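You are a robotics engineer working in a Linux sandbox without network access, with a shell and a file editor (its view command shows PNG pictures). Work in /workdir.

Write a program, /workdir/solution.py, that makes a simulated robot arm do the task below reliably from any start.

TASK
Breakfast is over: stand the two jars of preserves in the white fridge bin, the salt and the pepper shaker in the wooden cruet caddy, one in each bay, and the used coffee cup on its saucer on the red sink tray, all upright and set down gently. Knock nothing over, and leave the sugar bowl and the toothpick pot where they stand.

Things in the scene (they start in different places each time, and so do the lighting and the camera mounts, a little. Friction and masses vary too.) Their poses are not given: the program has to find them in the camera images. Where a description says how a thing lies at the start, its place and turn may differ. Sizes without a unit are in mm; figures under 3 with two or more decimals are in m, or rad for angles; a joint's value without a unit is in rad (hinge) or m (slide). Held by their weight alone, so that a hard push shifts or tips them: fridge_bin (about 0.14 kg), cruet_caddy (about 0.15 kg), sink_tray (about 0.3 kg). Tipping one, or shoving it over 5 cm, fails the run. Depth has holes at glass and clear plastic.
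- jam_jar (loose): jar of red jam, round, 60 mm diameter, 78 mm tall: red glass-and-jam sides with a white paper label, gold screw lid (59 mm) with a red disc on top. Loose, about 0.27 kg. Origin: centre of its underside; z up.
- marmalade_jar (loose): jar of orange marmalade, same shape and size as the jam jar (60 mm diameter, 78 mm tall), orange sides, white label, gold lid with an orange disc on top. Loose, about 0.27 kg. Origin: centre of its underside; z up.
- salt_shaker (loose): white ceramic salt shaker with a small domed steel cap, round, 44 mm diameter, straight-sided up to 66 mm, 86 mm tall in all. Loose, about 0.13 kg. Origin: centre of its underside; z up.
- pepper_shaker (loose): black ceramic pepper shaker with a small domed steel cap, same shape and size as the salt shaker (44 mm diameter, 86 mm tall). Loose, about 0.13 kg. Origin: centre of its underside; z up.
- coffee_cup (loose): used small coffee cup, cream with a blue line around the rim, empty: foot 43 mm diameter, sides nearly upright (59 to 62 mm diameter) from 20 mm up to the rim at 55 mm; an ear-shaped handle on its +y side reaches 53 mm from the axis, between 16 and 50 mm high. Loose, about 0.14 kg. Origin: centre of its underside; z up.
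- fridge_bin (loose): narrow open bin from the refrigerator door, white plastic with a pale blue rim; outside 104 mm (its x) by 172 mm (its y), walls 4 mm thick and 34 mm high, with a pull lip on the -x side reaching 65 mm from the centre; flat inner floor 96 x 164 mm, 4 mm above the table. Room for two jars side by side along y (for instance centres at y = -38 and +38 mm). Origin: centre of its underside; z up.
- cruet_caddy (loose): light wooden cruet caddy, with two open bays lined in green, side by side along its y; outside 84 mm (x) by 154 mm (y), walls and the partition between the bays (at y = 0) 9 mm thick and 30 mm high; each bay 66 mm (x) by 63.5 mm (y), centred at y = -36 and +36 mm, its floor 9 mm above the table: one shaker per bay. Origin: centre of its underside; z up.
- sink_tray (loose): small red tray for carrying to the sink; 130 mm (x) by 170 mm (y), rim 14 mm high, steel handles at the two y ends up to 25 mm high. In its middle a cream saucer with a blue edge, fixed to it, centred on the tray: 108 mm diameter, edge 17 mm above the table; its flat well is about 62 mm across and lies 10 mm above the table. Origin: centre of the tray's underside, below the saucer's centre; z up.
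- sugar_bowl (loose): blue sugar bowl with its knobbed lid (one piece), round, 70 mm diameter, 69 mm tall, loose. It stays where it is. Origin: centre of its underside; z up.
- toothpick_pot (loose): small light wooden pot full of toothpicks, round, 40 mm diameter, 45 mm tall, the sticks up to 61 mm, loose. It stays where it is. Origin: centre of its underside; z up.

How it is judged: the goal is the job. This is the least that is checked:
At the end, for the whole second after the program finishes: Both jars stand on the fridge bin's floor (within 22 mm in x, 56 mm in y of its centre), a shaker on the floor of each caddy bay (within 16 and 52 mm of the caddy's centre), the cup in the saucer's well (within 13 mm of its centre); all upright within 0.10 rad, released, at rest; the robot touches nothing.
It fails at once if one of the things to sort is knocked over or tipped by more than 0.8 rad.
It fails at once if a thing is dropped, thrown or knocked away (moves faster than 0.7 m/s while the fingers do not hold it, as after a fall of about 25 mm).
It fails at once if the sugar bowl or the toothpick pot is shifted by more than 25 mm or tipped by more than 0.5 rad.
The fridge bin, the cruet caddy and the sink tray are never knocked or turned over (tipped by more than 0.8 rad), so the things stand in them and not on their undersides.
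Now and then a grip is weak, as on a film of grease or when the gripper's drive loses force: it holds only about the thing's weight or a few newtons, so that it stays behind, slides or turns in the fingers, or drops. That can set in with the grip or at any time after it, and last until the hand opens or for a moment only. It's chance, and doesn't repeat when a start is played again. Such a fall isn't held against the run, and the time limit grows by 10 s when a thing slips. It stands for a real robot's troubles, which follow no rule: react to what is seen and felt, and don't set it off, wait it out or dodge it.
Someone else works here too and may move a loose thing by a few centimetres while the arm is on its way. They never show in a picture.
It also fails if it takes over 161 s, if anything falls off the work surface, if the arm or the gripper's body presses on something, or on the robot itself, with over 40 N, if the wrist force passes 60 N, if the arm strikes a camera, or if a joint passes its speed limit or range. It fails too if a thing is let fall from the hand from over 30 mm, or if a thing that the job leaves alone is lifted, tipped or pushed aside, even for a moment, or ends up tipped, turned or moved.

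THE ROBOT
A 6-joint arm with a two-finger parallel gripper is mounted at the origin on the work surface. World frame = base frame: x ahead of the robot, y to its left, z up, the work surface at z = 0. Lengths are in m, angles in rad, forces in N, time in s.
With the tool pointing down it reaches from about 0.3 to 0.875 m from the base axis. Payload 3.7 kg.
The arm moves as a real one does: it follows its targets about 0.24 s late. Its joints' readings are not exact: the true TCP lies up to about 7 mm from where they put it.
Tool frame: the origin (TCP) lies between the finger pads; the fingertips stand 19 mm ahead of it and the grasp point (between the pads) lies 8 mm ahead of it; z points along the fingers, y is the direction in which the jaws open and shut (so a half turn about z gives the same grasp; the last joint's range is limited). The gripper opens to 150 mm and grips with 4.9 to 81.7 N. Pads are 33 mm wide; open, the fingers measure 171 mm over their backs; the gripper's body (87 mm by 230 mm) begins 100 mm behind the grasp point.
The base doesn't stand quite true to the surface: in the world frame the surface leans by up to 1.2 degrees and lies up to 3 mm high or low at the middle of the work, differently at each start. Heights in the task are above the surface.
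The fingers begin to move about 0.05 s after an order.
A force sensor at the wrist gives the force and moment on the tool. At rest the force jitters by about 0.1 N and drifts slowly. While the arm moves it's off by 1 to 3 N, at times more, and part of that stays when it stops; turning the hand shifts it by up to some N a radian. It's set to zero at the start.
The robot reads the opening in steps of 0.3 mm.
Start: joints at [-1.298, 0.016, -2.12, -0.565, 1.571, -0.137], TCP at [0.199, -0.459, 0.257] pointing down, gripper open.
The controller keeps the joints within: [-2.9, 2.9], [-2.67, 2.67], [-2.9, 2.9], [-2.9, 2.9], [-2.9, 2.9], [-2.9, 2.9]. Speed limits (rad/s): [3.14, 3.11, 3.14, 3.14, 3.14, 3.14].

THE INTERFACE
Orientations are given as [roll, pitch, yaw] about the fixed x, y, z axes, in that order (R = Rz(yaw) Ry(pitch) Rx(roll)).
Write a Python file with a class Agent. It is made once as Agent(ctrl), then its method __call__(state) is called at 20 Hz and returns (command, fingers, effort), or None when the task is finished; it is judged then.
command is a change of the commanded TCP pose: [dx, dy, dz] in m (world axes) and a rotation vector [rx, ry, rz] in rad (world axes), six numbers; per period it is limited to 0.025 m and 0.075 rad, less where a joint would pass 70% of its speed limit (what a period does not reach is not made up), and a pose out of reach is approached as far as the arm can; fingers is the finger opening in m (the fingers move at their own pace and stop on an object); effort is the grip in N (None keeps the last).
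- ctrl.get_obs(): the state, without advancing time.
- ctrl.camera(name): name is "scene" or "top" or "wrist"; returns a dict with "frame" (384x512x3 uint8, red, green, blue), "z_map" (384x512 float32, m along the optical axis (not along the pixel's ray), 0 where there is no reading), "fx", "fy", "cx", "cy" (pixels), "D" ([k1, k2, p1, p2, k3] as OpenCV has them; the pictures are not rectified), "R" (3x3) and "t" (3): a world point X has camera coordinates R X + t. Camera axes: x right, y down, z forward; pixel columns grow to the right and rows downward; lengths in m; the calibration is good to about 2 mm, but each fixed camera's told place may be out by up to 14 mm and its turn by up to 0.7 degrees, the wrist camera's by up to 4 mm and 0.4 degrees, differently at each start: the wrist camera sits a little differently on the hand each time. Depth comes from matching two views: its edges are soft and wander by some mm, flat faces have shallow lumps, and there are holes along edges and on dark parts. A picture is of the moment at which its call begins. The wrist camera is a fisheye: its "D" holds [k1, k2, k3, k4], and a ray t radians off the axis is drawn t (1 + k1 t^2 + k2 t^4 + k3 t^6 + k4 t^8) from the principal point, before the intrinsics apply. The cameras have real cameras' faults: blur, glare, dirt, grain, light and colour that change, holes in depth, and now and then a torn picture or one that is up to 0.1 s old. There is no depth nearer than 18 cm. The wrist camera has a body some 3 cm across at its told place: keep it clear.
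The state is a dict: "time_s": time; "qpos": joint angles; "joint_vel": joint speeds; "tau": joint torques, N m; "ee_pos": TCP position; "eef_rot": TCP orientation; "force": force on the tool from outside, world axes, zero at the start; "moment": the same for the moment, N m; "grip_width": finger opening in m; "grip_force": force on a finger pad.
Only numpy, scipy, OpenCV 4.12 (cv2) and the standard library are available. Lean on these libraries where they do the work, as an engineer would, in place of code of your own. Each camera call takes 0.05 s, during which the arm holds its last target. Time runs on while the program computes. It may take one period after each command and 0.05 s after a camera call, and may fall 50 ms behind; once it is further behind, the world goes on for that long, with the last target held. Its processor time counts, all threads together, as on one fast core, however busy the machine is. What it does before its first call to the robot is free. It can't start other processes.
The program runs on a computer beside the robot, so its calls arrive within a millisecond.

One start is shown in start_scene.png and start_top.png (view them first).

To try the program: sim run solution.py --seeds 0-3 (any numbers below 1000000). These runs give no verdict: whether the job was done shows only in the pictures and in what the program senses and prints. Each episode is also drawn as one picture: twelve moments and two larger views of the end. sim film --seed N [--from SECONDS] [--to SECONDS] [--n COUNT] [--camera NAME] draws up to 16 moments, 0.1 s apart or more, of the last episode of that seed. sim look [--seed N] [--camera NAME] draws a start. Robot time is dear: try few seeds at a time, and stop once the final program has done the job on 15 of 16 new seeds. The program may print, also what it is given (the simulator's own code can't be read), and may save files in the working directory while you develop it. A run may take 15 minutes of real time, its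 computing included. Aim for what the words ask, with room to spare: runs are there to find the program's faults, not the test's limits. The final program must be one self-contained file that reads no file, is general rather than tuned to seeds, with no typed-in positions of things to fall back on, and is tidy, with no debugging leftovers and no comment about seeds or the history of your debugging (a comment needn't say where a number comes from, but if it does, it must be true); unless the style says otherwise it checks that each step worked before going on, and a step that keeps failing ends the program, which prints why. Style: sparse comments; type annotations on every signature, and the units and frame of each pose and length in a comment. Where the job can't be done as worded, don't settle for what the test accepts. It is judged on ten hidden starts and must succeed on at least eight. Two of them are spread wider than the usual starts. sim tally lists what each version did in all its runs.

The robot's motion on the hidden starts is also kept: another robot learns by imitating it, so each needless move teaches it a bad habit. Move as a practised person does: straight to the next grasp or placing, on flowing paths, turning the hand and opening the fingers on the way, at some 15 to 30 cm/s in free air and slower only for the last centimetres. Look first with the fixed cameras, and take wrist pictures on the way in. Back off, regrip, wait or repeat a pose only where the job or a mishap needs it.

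View /workdir/start_scene.png

View /workdir/start_top.png

```bash
cd /workdir; ls -la; sim --help; sim run --help; sim film --help; sim look --help; nproc; python3 -c "import numpy, scipy, cv2, sys; print(numpy.__version__, scipy.__version__, cv2.__version__, sys.version)"; python3 -c "import matplotlib"
```

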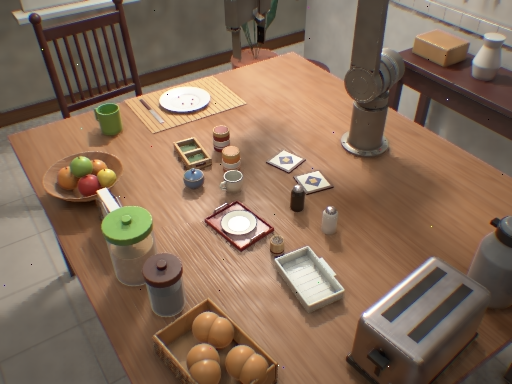

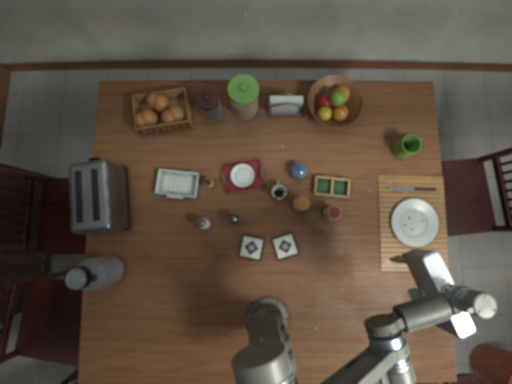

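```text
total 496
drwxr-xr-x  3 agent agent   4096 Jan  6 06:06 .
drwxr-xr-x 23 root  root    4096 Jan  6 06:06 ..
drwxr-xr-x  2 agent agent   4096 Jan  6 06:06 pics
-rw-r--r--  1 agent agent 276250 Jan  1  1970 start_scene.png
-rw-r--r--  1 agent agent 213921 Jan  1  1970 start_top.png
usage: sim [-h] {run,look,film,tally} ...

positional arguments:
  {run,look,film,tally}

options:
  -h, --help            show this help message and exit
usage: sim run [-h] [--seeds SEEDS] [--film] program

positional arguments:
  program

options:
  -h, --help     show this help message and exit
  --seeds SEEDS
  --film
usage: sim film [-h] [--seed SEED] [--from START] [--to STOP] [--n N]
                [--camera CAMERA]

options:
  -h, --help       show this help message and exit
  --seed SEED
  --from START
  --to STOP
  --n N
  --camera CAMERA
usage: sim look [-h] [--seed SEED] [--camera CAMERA]

options:
  -h, --help       show this help message and exit
  --seed SEED
  --camera CAMERA
4
2.3.5 1.16.1 4.12.0 3.13.15 (main, Aug  5 2026, 12:25:43) [GCC 15.3.0]
Traceback (most recent call last):
  File "<string>", line 1, in <module>
    import matplotlib
ModuleNotFoundError: No module named 'matplotlib'
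```

```bash
cd /workdir; mkdir -p data; cat > cap.py <<'E'
import numpy as np, pickle, os, time
class Agent:
    def __init__(s, ctrl): s.c=ctrl
    def __call__(s, st):
        d={'state':st}
        for n in ('scene','top','wrist'):
            d[n]=[s.c.camera(n) for _ in range(3)]
        k=len([f for f in os.listdir('/workdir/data') if f.startswith('cap')])
        name='/workdir/data/cap_%d.pkl'%int(abs(d['top'][0]['t'][0])*1e7)
        pickle.dump(d,open(name,'wb'))
        print(name)
        print(st)
        for n in ('scene','top','wrist'):
            c=d[n][0]; print(n,{k:v for k,v in c.items() if k not in('frame','z_map')}, -np.array(c['R']).T@c['t'])
        return None
E
time sim run cap.py --seeds 0; ls -la . data pics
```

```text
seed 0: ran (1.75 s)
  peaks (forces smoothed over 0.04 s; joint_speed as a share of its limit): {'wrist_N': 0.03, 'joint_speed': 0.0}
  printed:
    /workdir/data/cap_255447.pkl
    {'time_s': 0.0, 'qpos': array([-1.29780447,  0.01620481, -2.11962565, -0.56426823,  1.57080391,
           -0.13681594]), 'joint_vel': array([ 1.66382014e-03, -3.56836359e-03, -2.65863480e-03, -1.72171026e-03,
           -2.91170761e-03, -8.99251334e-05]), 'tau': array([ -0.04975303, -20.64559569,  18.40746485,  -4.8398824 ,
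            -0.02139196,   0.02111607]), 'ee_pos': array([ 0.19918778, -0.45843223,  0.25726866]), 'eef_rot': array([-3.14148068e+00,  7.57712072e-04, -1.16098849e+00]), 'force': array([0., 0., 0.]), 'moment': array([-2.87080981e-05, -4.03932112e-04,  2.44342735e-04]), 'grip_force': 0.0, 'grip_width': 0.149894}
    scene {'fx': 493.3333333333333, 'fy': 493.3333333333333, 'cx': 255.5, 'cy': 191.5, 'D': array([0., 0., 0., 0., 0.]), 'R': array([[-0.8504147 ,  0.52572666,  0.0201573 ],
           [ 0.331056  ,  0.56450712, -0.75613071],
           [-0.40889702, -0.63635147, -0.65411011]]), 't': array([ 0.39256095, -0.15931625,  1.81038561])} [1.12684347 1.03559694 1.05581466]
    top {'fx': 266.97142857142853, 'fy': 266.97142857142853, 'cx': 258.7, 'cy': 196.52857142857144, 'D': array([-0.0309,  0.    ,  0.    ,  0.    ,  0.    ]), 'R': array([[-0.01302409, -0.99986767, -0.00974749],
           [-0.99296677,  0.0140802 , -0.11755318],
           [ 0.11767487,  0.00814791, -0.99301875]]), 't': array([0.02554475, 0.51537166, 1.1212396 ])} [0.38013791 0.00914907 1.17424452]
    wrist {'fx': 335.44000000000005, 'fy': 335.20000000000005, 'cx': 255.5, 'cy': 191.5, 'D': array([-0.012,  0.   ,  0.   ,  0.   ]), 'R': array([[-9.17774736e-01, -3.97100958e-01, -6.03233137e-04],
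           [-3.85120134e-01,  8.89712413e-01,  2.45141398e-01],
           [-9.68091799e-02,  2.25216899e-01, -9.69487149e-01]]), 't': array([-0.00078528,  0.4516466 ,  0.57269378])} [ 0.2286595  -0.53112774  0.4445015 ]
1 run
.:
total 504
drwxr-xr-x  4 agent agent   4096 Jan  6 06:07 .
drwxr-xr-x 23 root  root    4096 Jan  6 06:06 ..
-rw-r--r--  1 agent agent    635 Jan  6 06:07 cap.py
drwxr-xr-x  2 agent agent   4096 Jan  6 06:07 data
drwxr-xr-x  2 agent agent   4096 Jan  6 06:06 pics
-rw-r--r--  1 agent agent 276250 Jan  1  1970 start_scene.png
-rw-r--r--  1 agent agent 213921 Jan  1  1970 start_top.png

data:
total 12112
drwxr-xr-x 2 agent agent     4096 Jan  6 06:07 .
drwxr-xr-x 4 agent agent     4096 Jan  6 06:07 ..
-rw-r--r-- 1 agent agent 12390541 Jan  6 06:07 cap_255447.pkl

pics:
total 8
drwxr-xr-x 2 agent agent 4096 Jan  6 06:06 .
drwxr-xr-x 4 agent agent 4096 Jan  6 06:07 ..

real	0m14.390s
user	0m0.050s
sys	0m0.016s
```

```bash
cd /workdir; mv data/cap_255447.pkl data/s0.pkl; sed -i "/print(st)/d; s/^            c=d\[n\].*/            c=d[n][0]; print(n,c['fx'],c['D'],-np.array(c['R']).T@c['t'])/" cap.py; time sim run cap.py --seeds 1-11 | tee cap.log; ls pics
```

```text
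seed 1: ran (1.75 s)
  peaks (forces smoothed over 0.04 s; joint_speed as a share of its limit): {'wrist_N': 0.04, 'joint_speed': 0.0}
  printed:
    /workdir/data/cap_529544.pkl
    scene 493.3333333333333 [0. 0. 0. 0. 0.] [1.14911127 1.02929507 0.9842684 ]
    top 266.97142857142853 [-0.0309  0.      0.      0.      0.    ] [0.37200398 0.03711559 1.18860005]
    wrist 335.44000000000005 [-0.012  0.     0.     0.   ] [ 0.22860232 -0.53093196  0.44402806]
seed 2: ran (1.75 s)
  peaks (forces smoothed over 0.04 s; joint_speed as a share of its limit): {'wrist_N': 0.02, 'joint_speed': 0.0}
  printed:
    /workdir/data/cap_145298.pkl
    scene 493.3333333333333 [0. 0. 0. 0. 0.] [1.13959131 1.04562674 1.035775  ]
    top 266.97142857142853 [-0.0309  0.      0.      0.      0.    ] [0.36655342 0.03229    1.19971837]
    wrist 335.44000000000005 [-0.012  0.     0.     0.   ] [ 0.22862394 -0.53099573  0.44379434]
seed 3: ran (1.75 s)
  peaks (forces smoothed over 0.04 s; joint_speed as a share of its limit): {'wrist_N': 0.03, 'joint_speed': 0.0}
  printed:
    /workdir/data/cap_276545.pkl
    scene 493.3333333333333 [0. 0. 0. 0. 0.] [1.1245945  1.04032855 1.03782091]
    top 266.97142857142853 [-0.0309  0.      0.      0.      0.    ] [0.35910675 0.02574998 1.19487621]
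    wrist 335.44000000000005 [-0.012  0.     0.     0.   ] [ 0.22860797 -0.53093057  0.44403044]
seed 4: ran (1.75 s)
  peaks (forces smoothed over 0.04 s; joint_speed as a share of its limit): {'wrist_N': 0.03, 'joint_speed': 0.0}
  printed:
    /workdir/data/cap_376543.pkl
    scene 493.3333333333333 [0. 0. 0. 0. 0.] [1.15379542 1.07253117 1.02002326]
    top 266.97142857142853 [-0.0309  0.      0.      0.      0.    ] [0.36899986 0.02574442 1.19096138]
    wrist 335.44000000000005 [-0.012  0.     0.     0.   ] [ 0.22862404 -0.53099849  0.4437925 ]
seed 5: ran (1.75 s)
  peaks (forces smoothed over 0.04 s; joint_speed as a share of its limit): {'wrist_N': 0.02, 'joint_speed': 0.0}
  printed:
    /workdir/data/cap_327570.pkl
    scene 493.3333333333333 [0. 0. 0. 0. 0.] [1.13700134 1.02239215 1.04074644]
    top 266.97142857142853 [-0.0309  0.      0.      0.      0.    ] [0.36687118 0.02483665 1.17557641]
    wrist 335.44000000000005 [-0.012  0.     0.     0.   ] [ 0.22867928 -0.53120257  0.44428727]
seed 6: ran (1.75 s)
  peaks (forces smoothed over 0.04 s; joint_speed as a share of its limit): {'wrist_N': 0.05, 'joint_speed': 0.0}
  printed:
    /workdir/data/cap_63671.pkl
    scene 493.3333333333333 [0. 0. 0. 0. 0.] [1.144731   1.04463597 1.0304091 ]
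    top 266.97142857142853 [-0.0309  0.      0.      0.      0.    ] [0.40698167 0.01691709 1.18829493]
    wrist 335.44000000000005 [-0.012  0.     0.     0.   ] [ 0.22860262 -0.53093168  0.44402664]
seed 7: ran (1.75 s)
  peaks (forces smoothed over 0.04 s; joint_speed as a share of its limit): {'wrist_N': 0.02, 'joint_speed': 0.0}
  printed:
    /workdir/data/cap_253352.pkl
    scene 493.3333333333333 [0. 0. 0. 0. 0.] [1.1091074  1.02030755 1.0213637 ]
    top 266.97142857142853 [-0.0309  0.      0.      0.      0.    ] [0.33613055 0.00311748 1.17210371]
    wrist 335.44000000000005 [-0.012  0.     0.     0.   ] [ 0.22861414 -0.53092668  0.4440231 ]
seed 8: ran (1.75 s)
  peaks (forces smoothed over 0.04 s; joint_speed as a share of its limit): {'wrist_N': 0.04, 'joint_speed': 0.0}
  printed:
    /workdir/data/cap_37829.pkl
    scene 493.3333333333333 [0. 0. 0. 0. 0.] [1.17128276 1.05294415 0.99079415]
    top 266.97142857142853 [-0.0309  0.      0.      0.      0.    ] [0.39654035 0.03982874 1.18948061]
    wrist 335.44000000000005 [-0.012  0.     0.     0.   ] [ 0.22860204 -0.53093306  0.44402998]
seed 9: ran (1.75 s)
  peaks (forces smoothed over 0.04 s; joint_speed as a share of its limit): {'wrist_N': 0.03, 'joint_speed': 0.0}
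  printed:
    /workdir/data/cap_454264.pkl
    scene 493.3333333333333 [0. 0. 0. 0. 0.] [1.14258932 1.06582239 0.994384  ]
    top 266.97142857142853 [-0.0309  0.      0.      0.      0.    ] [0.38799184 0.04551105 1.19585585]
    wrist 335.44000000000005 [-0.012  0.     0.     0.   ] [ 0.22860081 -0.53092974  0.44403581]
seed 10: ran (1.75 s)
  peaks (forces smoothed over 0.04 s; joint_speed as a share of its limit): {'wrist_N': 0.04, 'joint_speed': 0.0}
  printed:
    /workdir/data/cap_66077.pkl
    scene 493.3333333333333 [0. 0. 0. 0. 0.] [1.14344678 1.0516747  1.02477659]
    top 266.97142857142853 [-0.0309  0.      0.      0.      0.    ] [0.4102144  0.00961302 1.20108531]
    wrist 335.44000000000005 [-0.012  0.     0.     0.   ] [ 0.22867821 -0.53120274  0.44428652]
seed 11: ran (1.75 s)
  peaks (forces smoothed over 0.04 s; joint_speed as a share of its limit): {'wrist_N': 0.02, 'joint_speed': 0.0}
  printed:
    /workdir/data/cap_430302.pkl
    scene 493.3333333333333 [0. 0. 0. 0. 0.] [1.11182262 1.07252992 1.01628746]
    top 266.97142857142853 [-0.0309  0.      0.      0.      0.    ] [0.34977424 0.03275778 1.19638877]
    wrist 335.44000000000005 [-0.012  0.     0.     0.   ] [ 0.22862827 -0.53099879  0.44379262]
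11 run

real	0m48.108s
user	0m0.074s
sys	0m0.014s
```

```bash
cd /workdir; i=1; for f in $(grep -o 'data/cap_.*pkl' cap.log); do mv $f data/s$i.pkl; i=$((i+1)); done
cat > viz.py <<'E'
import pickle, numpy as np, cv2
def load(i): return pickle.load(open(f'data/s{i}.pkl','rb'))
def ortho(c,z=0.0,res=0.002):
    xs=np.arange(0.95,0.15,-res); ys=np.arange(0.55,-0.55,-res)
    X,Y=np.meshgrid(xs,ys,indexing='ij')
    P=np.stack([X,Y,np.full_like(X,z)],-1).reshape(-1,3)
    uv,_=cv2.projectPoints(P,cv2.Rodrigues(c['R'])[0],c['t'],np.array([[c['fx'],0,c['cx']],[0,c['fy'],c['cy']],[0,0,1]]),c['D'])
    uv=uv.reshape(*X.shape,2).astype(np.float32)
    return cv2.remap(c['frame'],uv[...,0],uv[...,1],cv2.INTER_CUBIC)[...,::-1]
if __name__=='__main__':
    ims=[ortho(load(i)['top'][0]) for i in range(12)]
    cv2.imwrite('pics/o.png',np.vstack([np.hstack(ims[i*3:i*3+3]) for i in range(4)]))
    ims=[load(i)['scene'][0]['frame'][...,::-1] for i in range(12)]
    cv2.imwrite('pics/s.png',np.vstack([np.hstack(ims[i*3:i*3+3]) for i in range(4)]))
E
python3 viz.py
```

View /workdir/pics/o.png

View /workdir/pics/s.png

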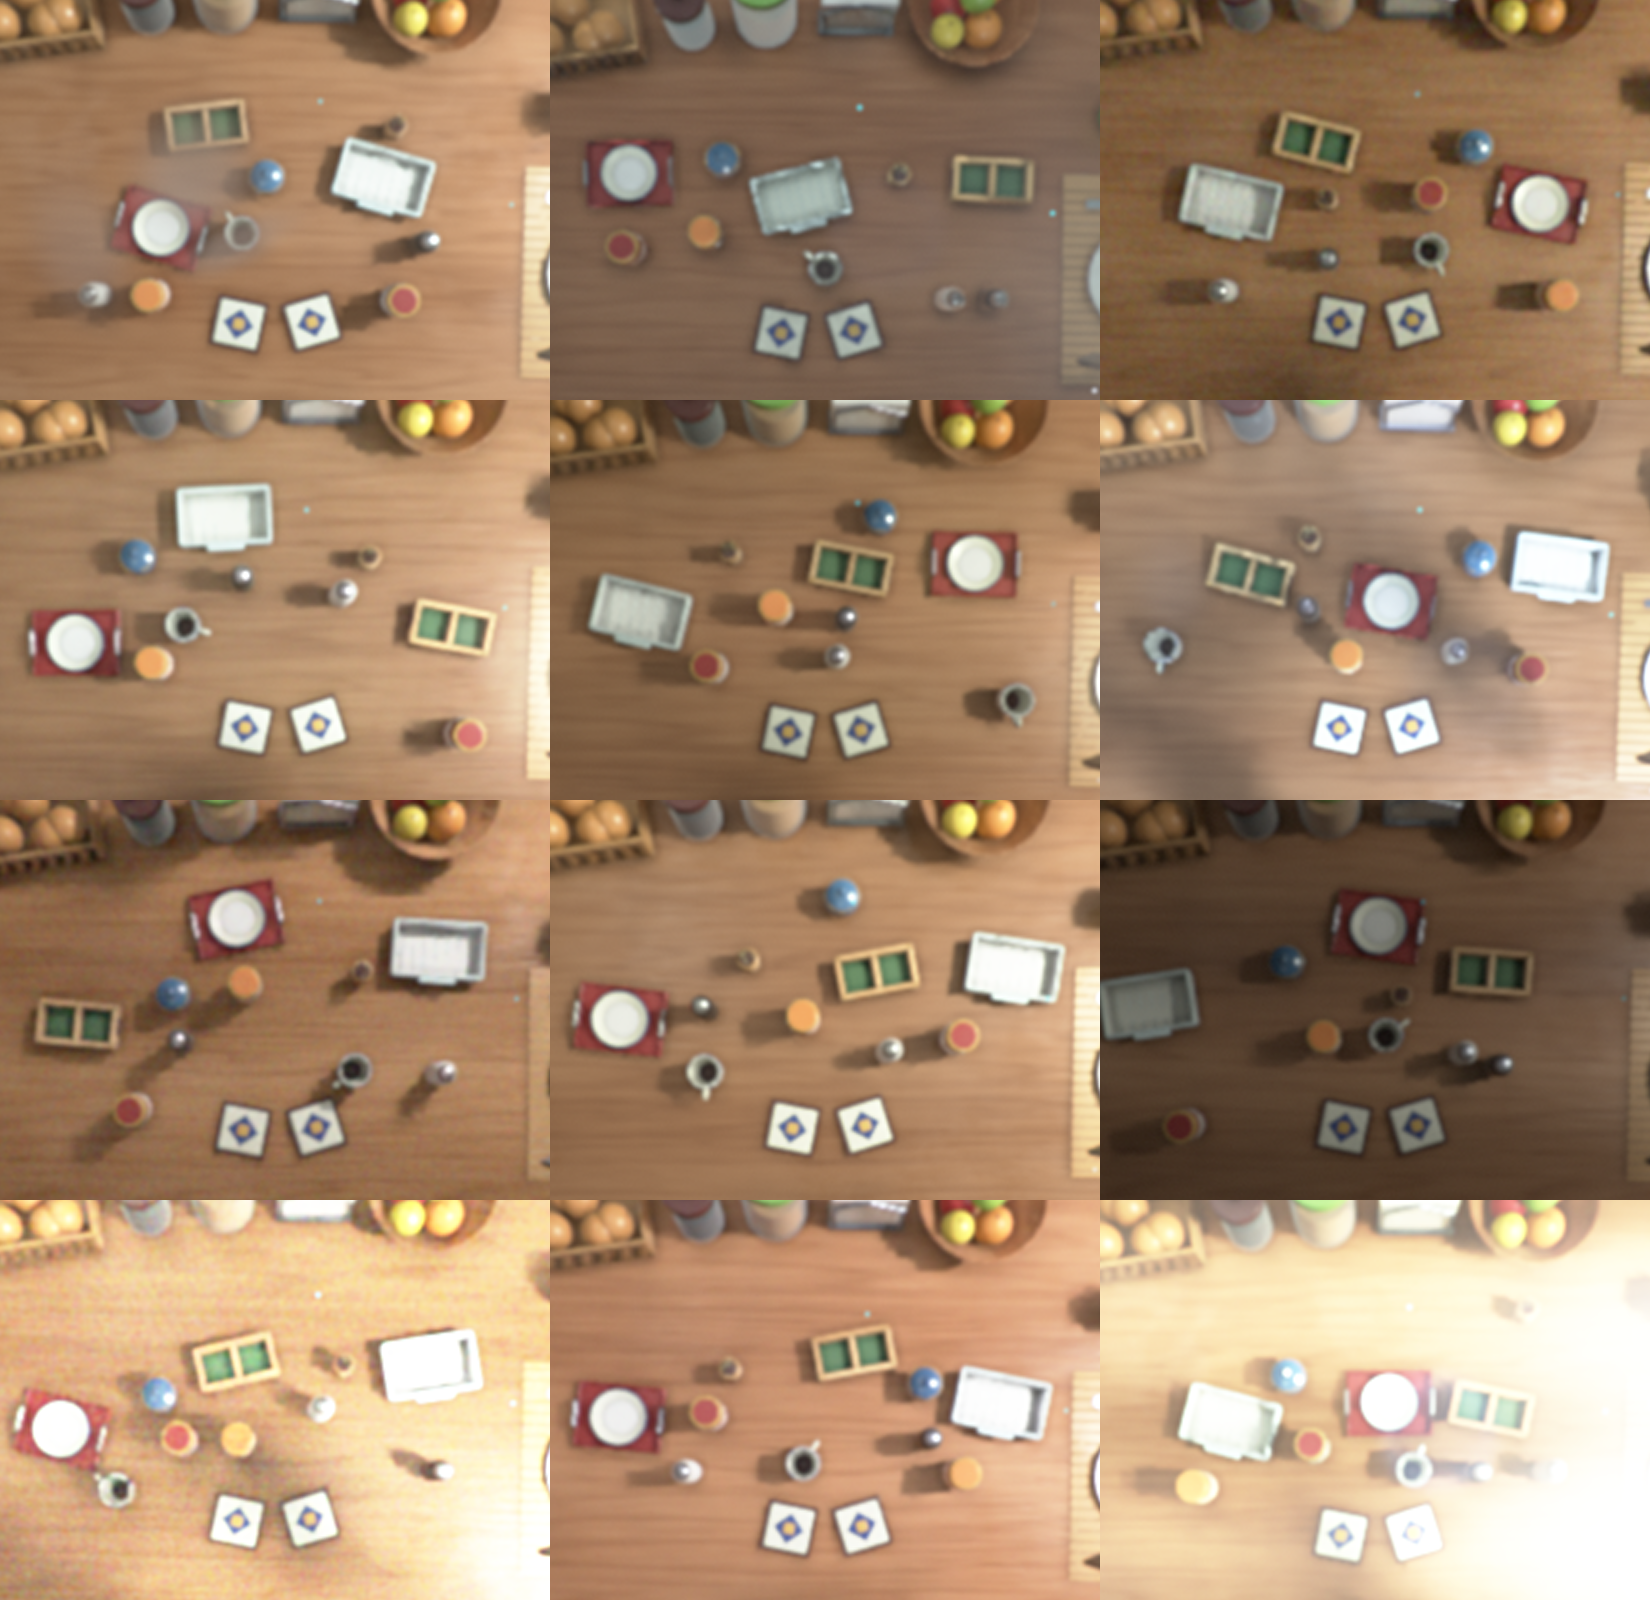

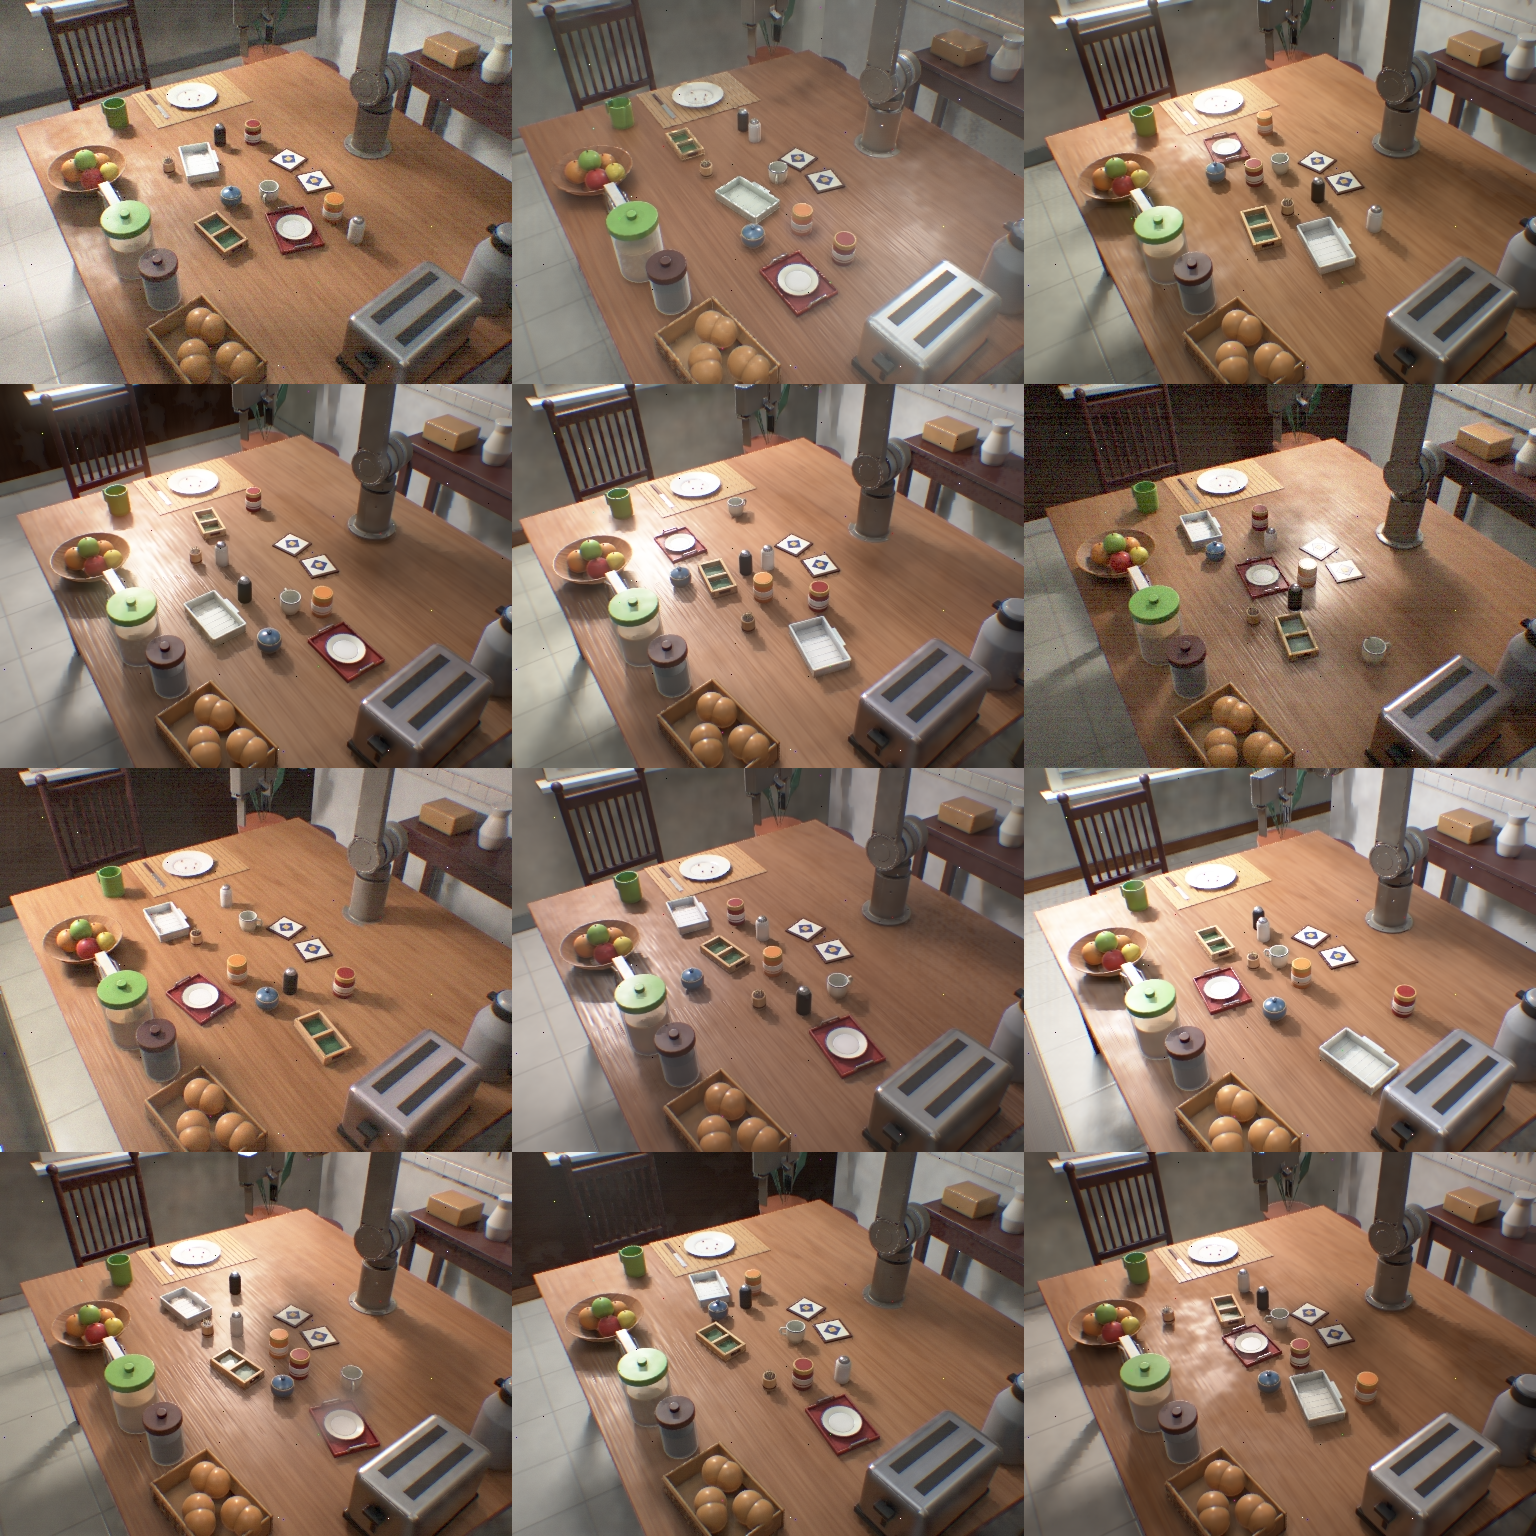

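```bash
cd /workdir; cat >> viz.py <<'E'
def rays(c,fish=False):
    u,v=np.meshgrid(np.arange(512.),np.arange(384.))
    K=np.array([[c['fx'],0,c['cx']],[0,c['fy'],c['cy']],[0,0,1]])
    p=np.stack([u,v],-1).reshape(-1,1,2)
    n=(cv2.fisheye.undistortPoints(p,K,c['D']) if fish else cv2.undistortPoints(p,K,c['D'])).reshape(384,512,2)
    return np.dstack([n,np.ones((384,512))])
def cloud(c,fish=False):
    return (rays(c,fish)*c['z_map'][...,None]-c['t'])@c['R']
def hcol(c,fish=False,lo=-0.02,hi=0.11):
    P=cloud(c,fish)
    im=cv2.applyColorMap(np.clip((P[...,2]-lo)/(hi-lo)*255,0,255).astype(np.uint8),cv2.COLORMAP_TURBO)
    im[c['z_map']==0]=0
    return im
E
cat > v2.py <<'E'
from viz import *
rows=[]
for i in (0,5,8,11):
    d=load(i)
    a=cv2.resize(hcol(d['top'][0])[100:280,120:400],None,fx=3,fy=3,interpolation=0)
    b=cv2.resize(hcol(d['scene'][0])[90:360,90:420],None,fx=2,fy=2,interpolation=0)
    rows.append(np.hstack([a,b]))
cv2.imwrite('pics/o.png',np.vstack(rows))
d=load(0)
cv2.imwrite('pics/s.png',np.hstack([d['wrist'][0]['frame'][...,::-1],hcol(d['wrist'][0],True,-0.02,0.35)]))
for n in ('top','scene'):
    a,b=d[n][0]['z_map'],d[n][1]['z_map']; m=(a>0)&(b>0); print(n,np.median(abs(a-b)[m]), ((a>0)!=(b>0)).mean())
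E
python3 v2.py
```

View /workdir/pics/o.png

View /workdir/pics/s.png

```text
top 0.00457561 0.0694580078125
scene 0.0046759844 0.08484395345052083
```

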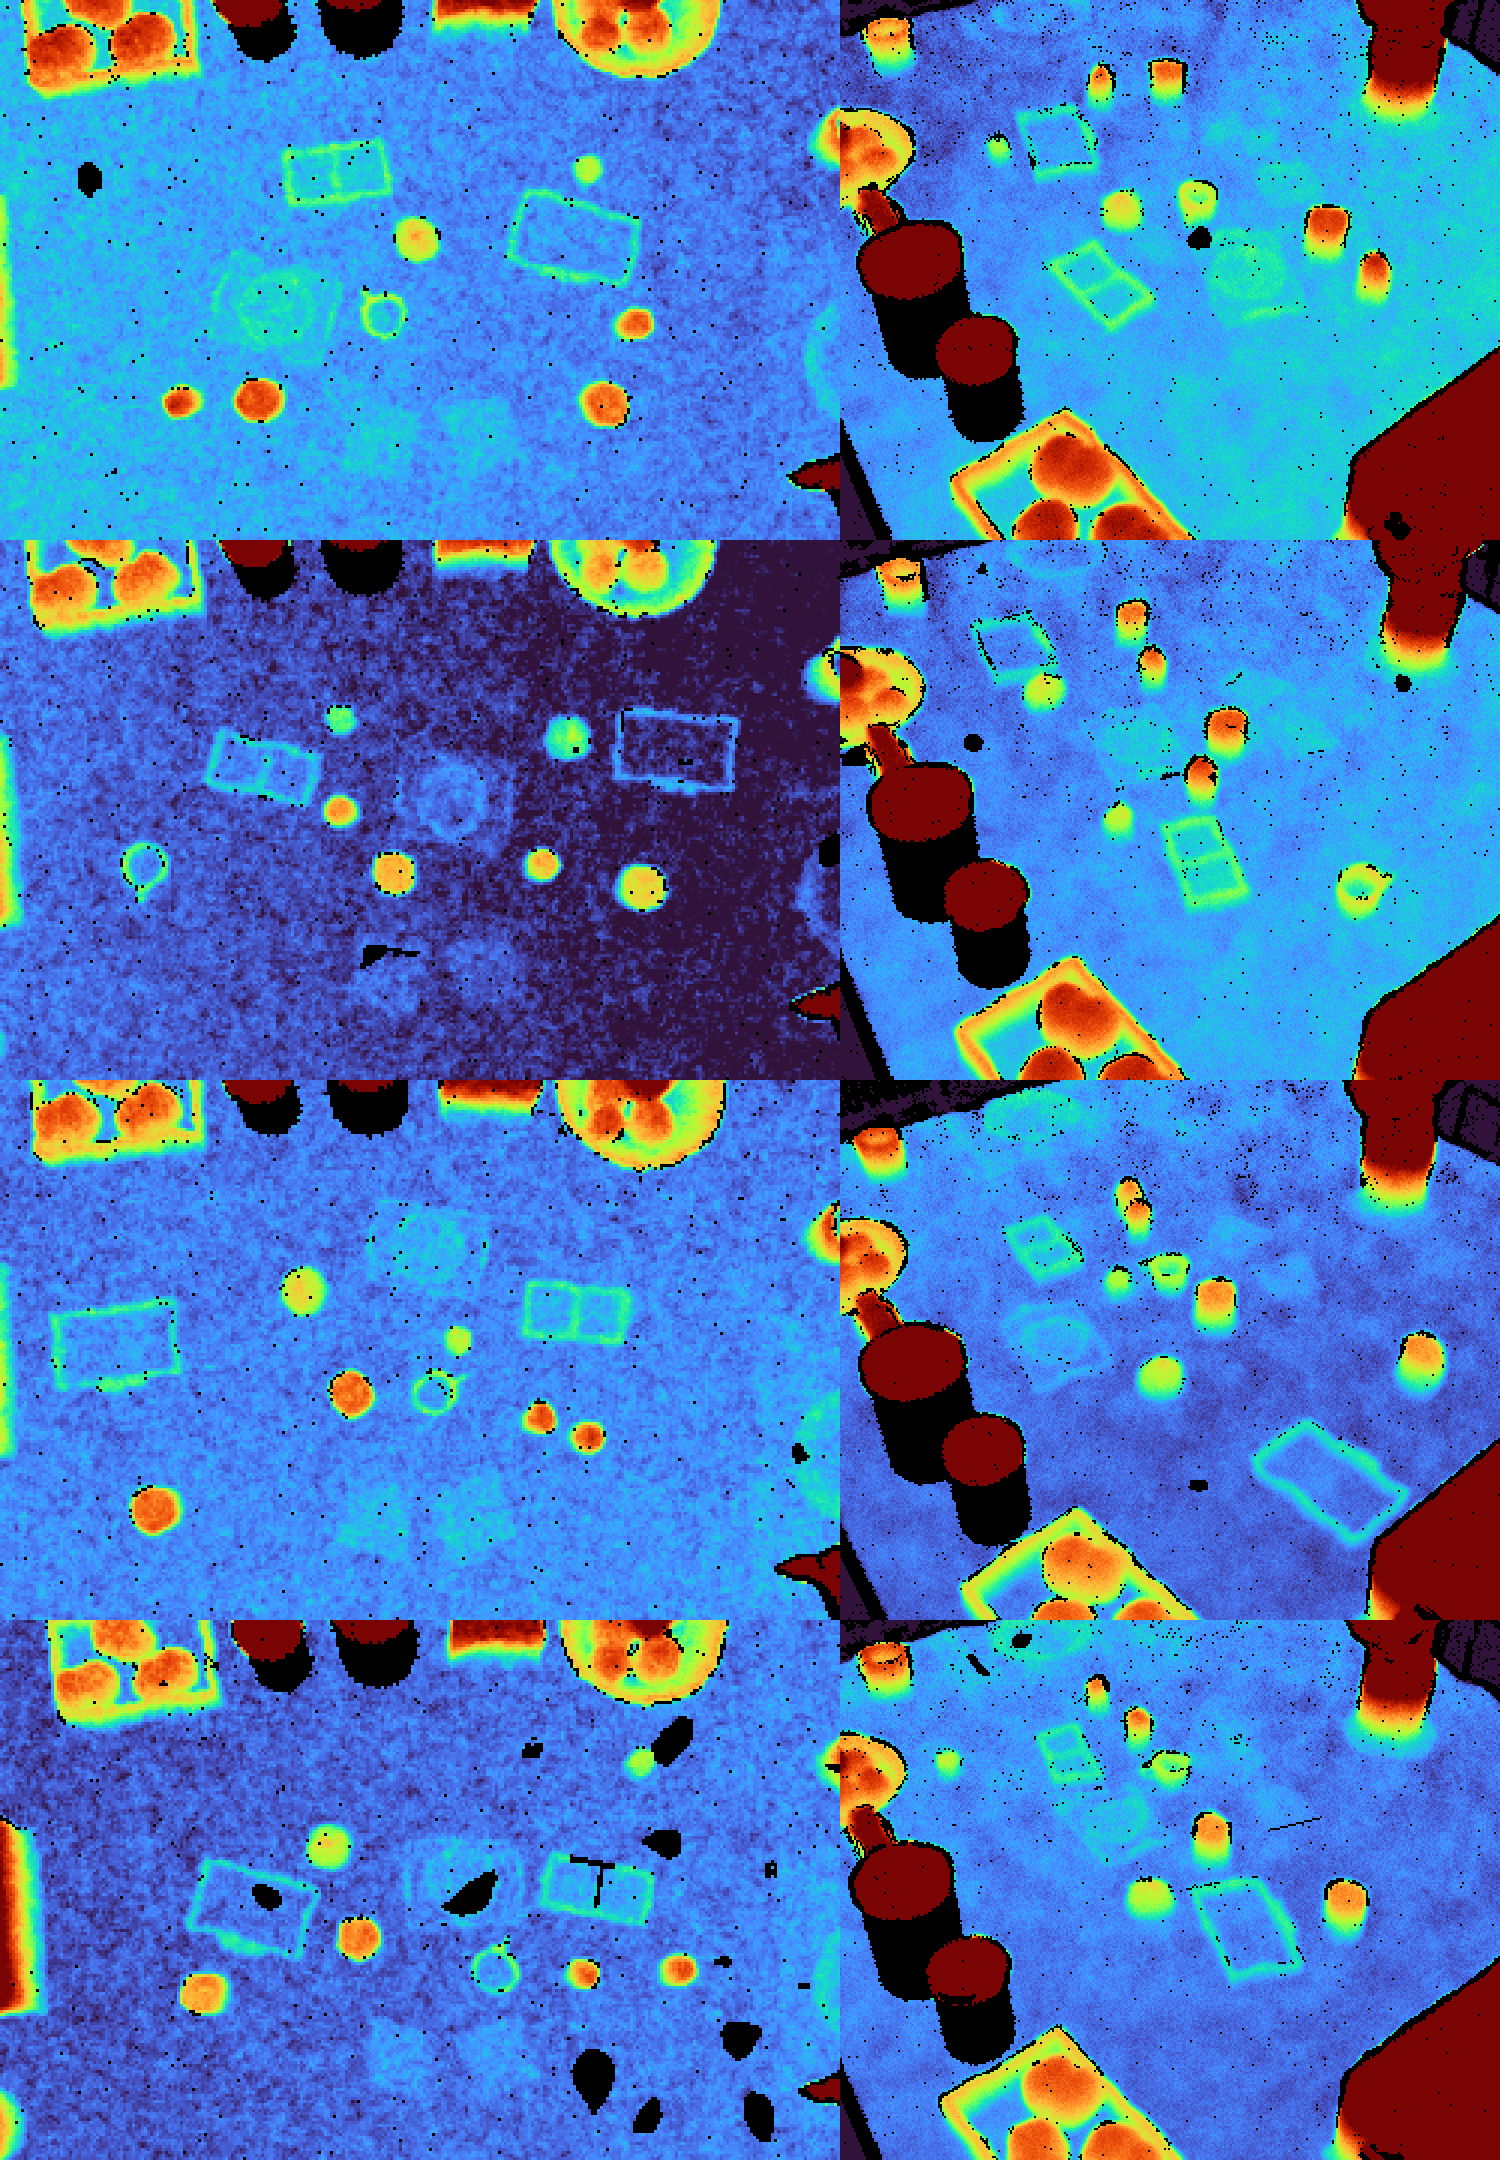

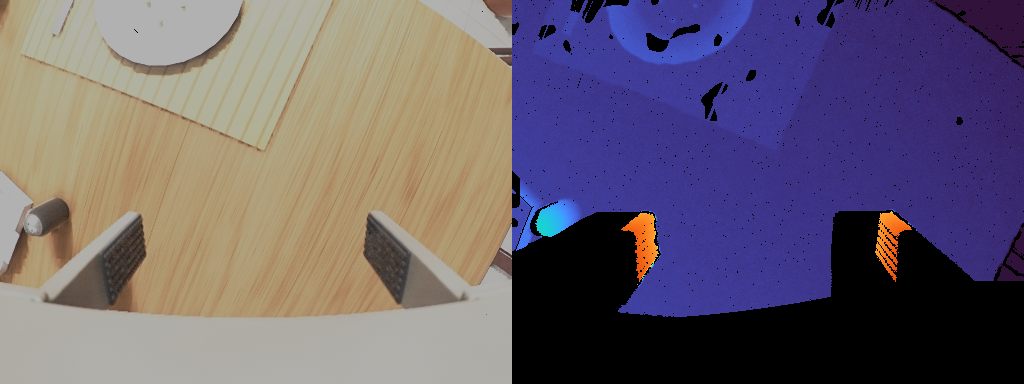

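```bash
cd /workdir; cat > v3.py <<'E'
from viz import *
import time
from scipy import ndimage as ni
def level(P):
    Q=P[(abs(P[:,2])<0.04)&(P[:,0]>0.2)&(P[:,0]<0.85)&(abs(P[:,1])<0.55)][::5]
    A=np.c_[Q[:,:2],np.ones(len(Q))]; k=np.ones(len(Q),bool)
    for tol in (0.015,0.008,0.006,0.005):
        c=np.linalg.lstsq(A[k],Q[k,2],rcond=None)[0]; k=abs(A@c-Q[:,2])<tol
    return c
def hmap(cs,res=0.004):
    Z=np.stack([c['z_map'] for c in cs]); n=(Z>0).sum(0); z=Z.sum(0)/np.maximum(n,1)
    c=dict(cs[0]); c['z_map']=z
    P=cloud(c); ok=(z>0).astype(np.float32)
    P=cv2.resize(P.astype(np.float32),None,fx=2,fy=2); ok=cv2.resize(ok,None,fx=2,fy=2)>0.99
    P=P[ok]; pl=level(P); print(pl)
    h=P[:,2]-P[:,:2]@pl[:2]-pl[2]
    i=np.round((0.95-P[:,0])/res).astype(int); j=np.round((0.7-P[:,1])/res).astype(int)
    H=np.full((int(0.8/res),int(1.4/res)),-1.,np.float32); k=(i>=0)&(i<H.shape[0])&(j>=0)&(j<H.shape[1])
    np.maximum.at(H,(i[k],j[k]),h[k]); return H
def col(H,lo=-0.01,hi=0.1):
    im=cv2.applyColorMap(np.clip((H-lo)/(hi-lo)*255,0,255).astype(np.uint8),cv2.COLORMAP_TURBO); im[H<-0.5]=0; return im
if __name__=='__main__':
  rows=[]
  for i in (0,5,9,11):
    d=load(i)
    rows.append(np.hstack([col(hmap(d['top'])),col(hmap(d['scene']))]))
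  cv2.imwrite('pics/o.png',cv2.resize(np.vstack(rows),None,fx=2,fy=2,interpolation=0))
E
python3 v3.py
cat > exp1.py <<'E'
import numpy as np, pickle
from scipy.spatial.transform import Rotation as Ro
from scipy.interpolate import PchipInterpolator
W=[(0.5,-0.2,0.2,-0.8,.15),(0.47,-0.3,0.13,-0.5,.1),(0.47,-0.3,0.13,-0.5,.1),(0.58,-0.22,0.14,0,.1),(0.58,-0.22,0.14,0,.1),(0.49,0.07,0.13,0.5,.1),(0.49,0.07,0.13,0.5,.1),(0.7,0.13,0.14,0,.06),(0.7,0.13,0.14,0,.06),(0.49,0.23,0.14,0,.1),(0.49,0.23,0.14,0,.1),(0.365,0.25,0.13,0,.09),(0.365,0.25,0.13,0,.09)]
class Agent:
    def __init__(s, ctrl): s.c=ctrl; s.g=None; s.log=[]; s.pics=[]
    def run(s):
        st=s.st; p=np.r_[st['ee_pos'],st['eef_rot'][2]]
        def go(q,T,f,eff=20,look=True):
            nonlocal p
            t0=s.st['time_s']; p0=p.copy(); k=0
            while True:
                k+=1
                if look and k%4==0:
                    o=s.c.get_obs(); s.pics.append((o,s.c.camera('wrist')))
                t=s.c.get_obs()['time_s']+0.05
                u=min(1,(t-t0)/T); u2=u*u*(3-2*u)
                n=p0+(np.array(q)-p0)*u2; d=n-p
                d[:3]*=min(1,0.025/(np.linalg.norm(d[:3])+1e-9)); d[3]=np.clip(d[3],-.075,.075); p=p+d
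                s.log.append((s.st,p.copy(),t))
                yield np.r_[d[:3],0,0,d[3]],f,eff
                if u>=1: break
        for w in W:
            T=max(0.9,np.linalg.norm(np.array(w[:3])-p[:3])/0.18)
            yield from go(w[:4],T,w[4])
        s.pics.append((s.c.get_obs(),s.c.camera('scene')))
        pickle.dump((s.log,s.pics),open('/workdir/data/exp1.pkl','wb'))
    def __call__(s, st):
        s.st=st
        if s.g is None: s.g=s.run()
        return next(s.g,None)
E
sim run exp1.py --seeds 0; ls pics
```

View /workdir/pics/o.png

```text
[-0.00450534  0.01262378  0.00711504]
[-0.00920366  0.01889418  0.01152638]
[-0.00196951  0.01689163 -0.01200234]
[-0.00696898  0.01174456  0.00846686]
[-0.0130112  -0.00876733  0.00855568]
[-0.01086612  0.0011682  -0.00785302]
[-0.00086958 -0.00874347 -0.00234801]
[ 0.00054335 -0.0103713   0.0013834 ]
seed 0: stopped at 15.10 s: the program stopped with an error, or used up its computing time (15.1 s)
  peaks (forces smoothed over 0.04 s; joint_speed as a share of its limit): {'wrist_N': 0.96, 'joint_speed': 0.28}
  printed:
    Traceback (most recent call last):
      File "/workdir/exp1.py", line 31, in __call__
        return next(s.g,None)
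      File "/workdir/exp1.py", line 27, in run
        pickle.dump((s.log,s.pics),open('/workdir/data/exp1.pkl','wb'))
        ~~~~~~~~~~~^^^^^^^^^^^^^^^^^^^^^^^^^^^^^^^^^^^^^^^^^^^^^^^^^^^^
    OSError: [Errno 27] File too large
seed 0 drawn, picture: /workdir/pics/film_13_0.png
1 run
film_13_0.png
o.png
s.png
```

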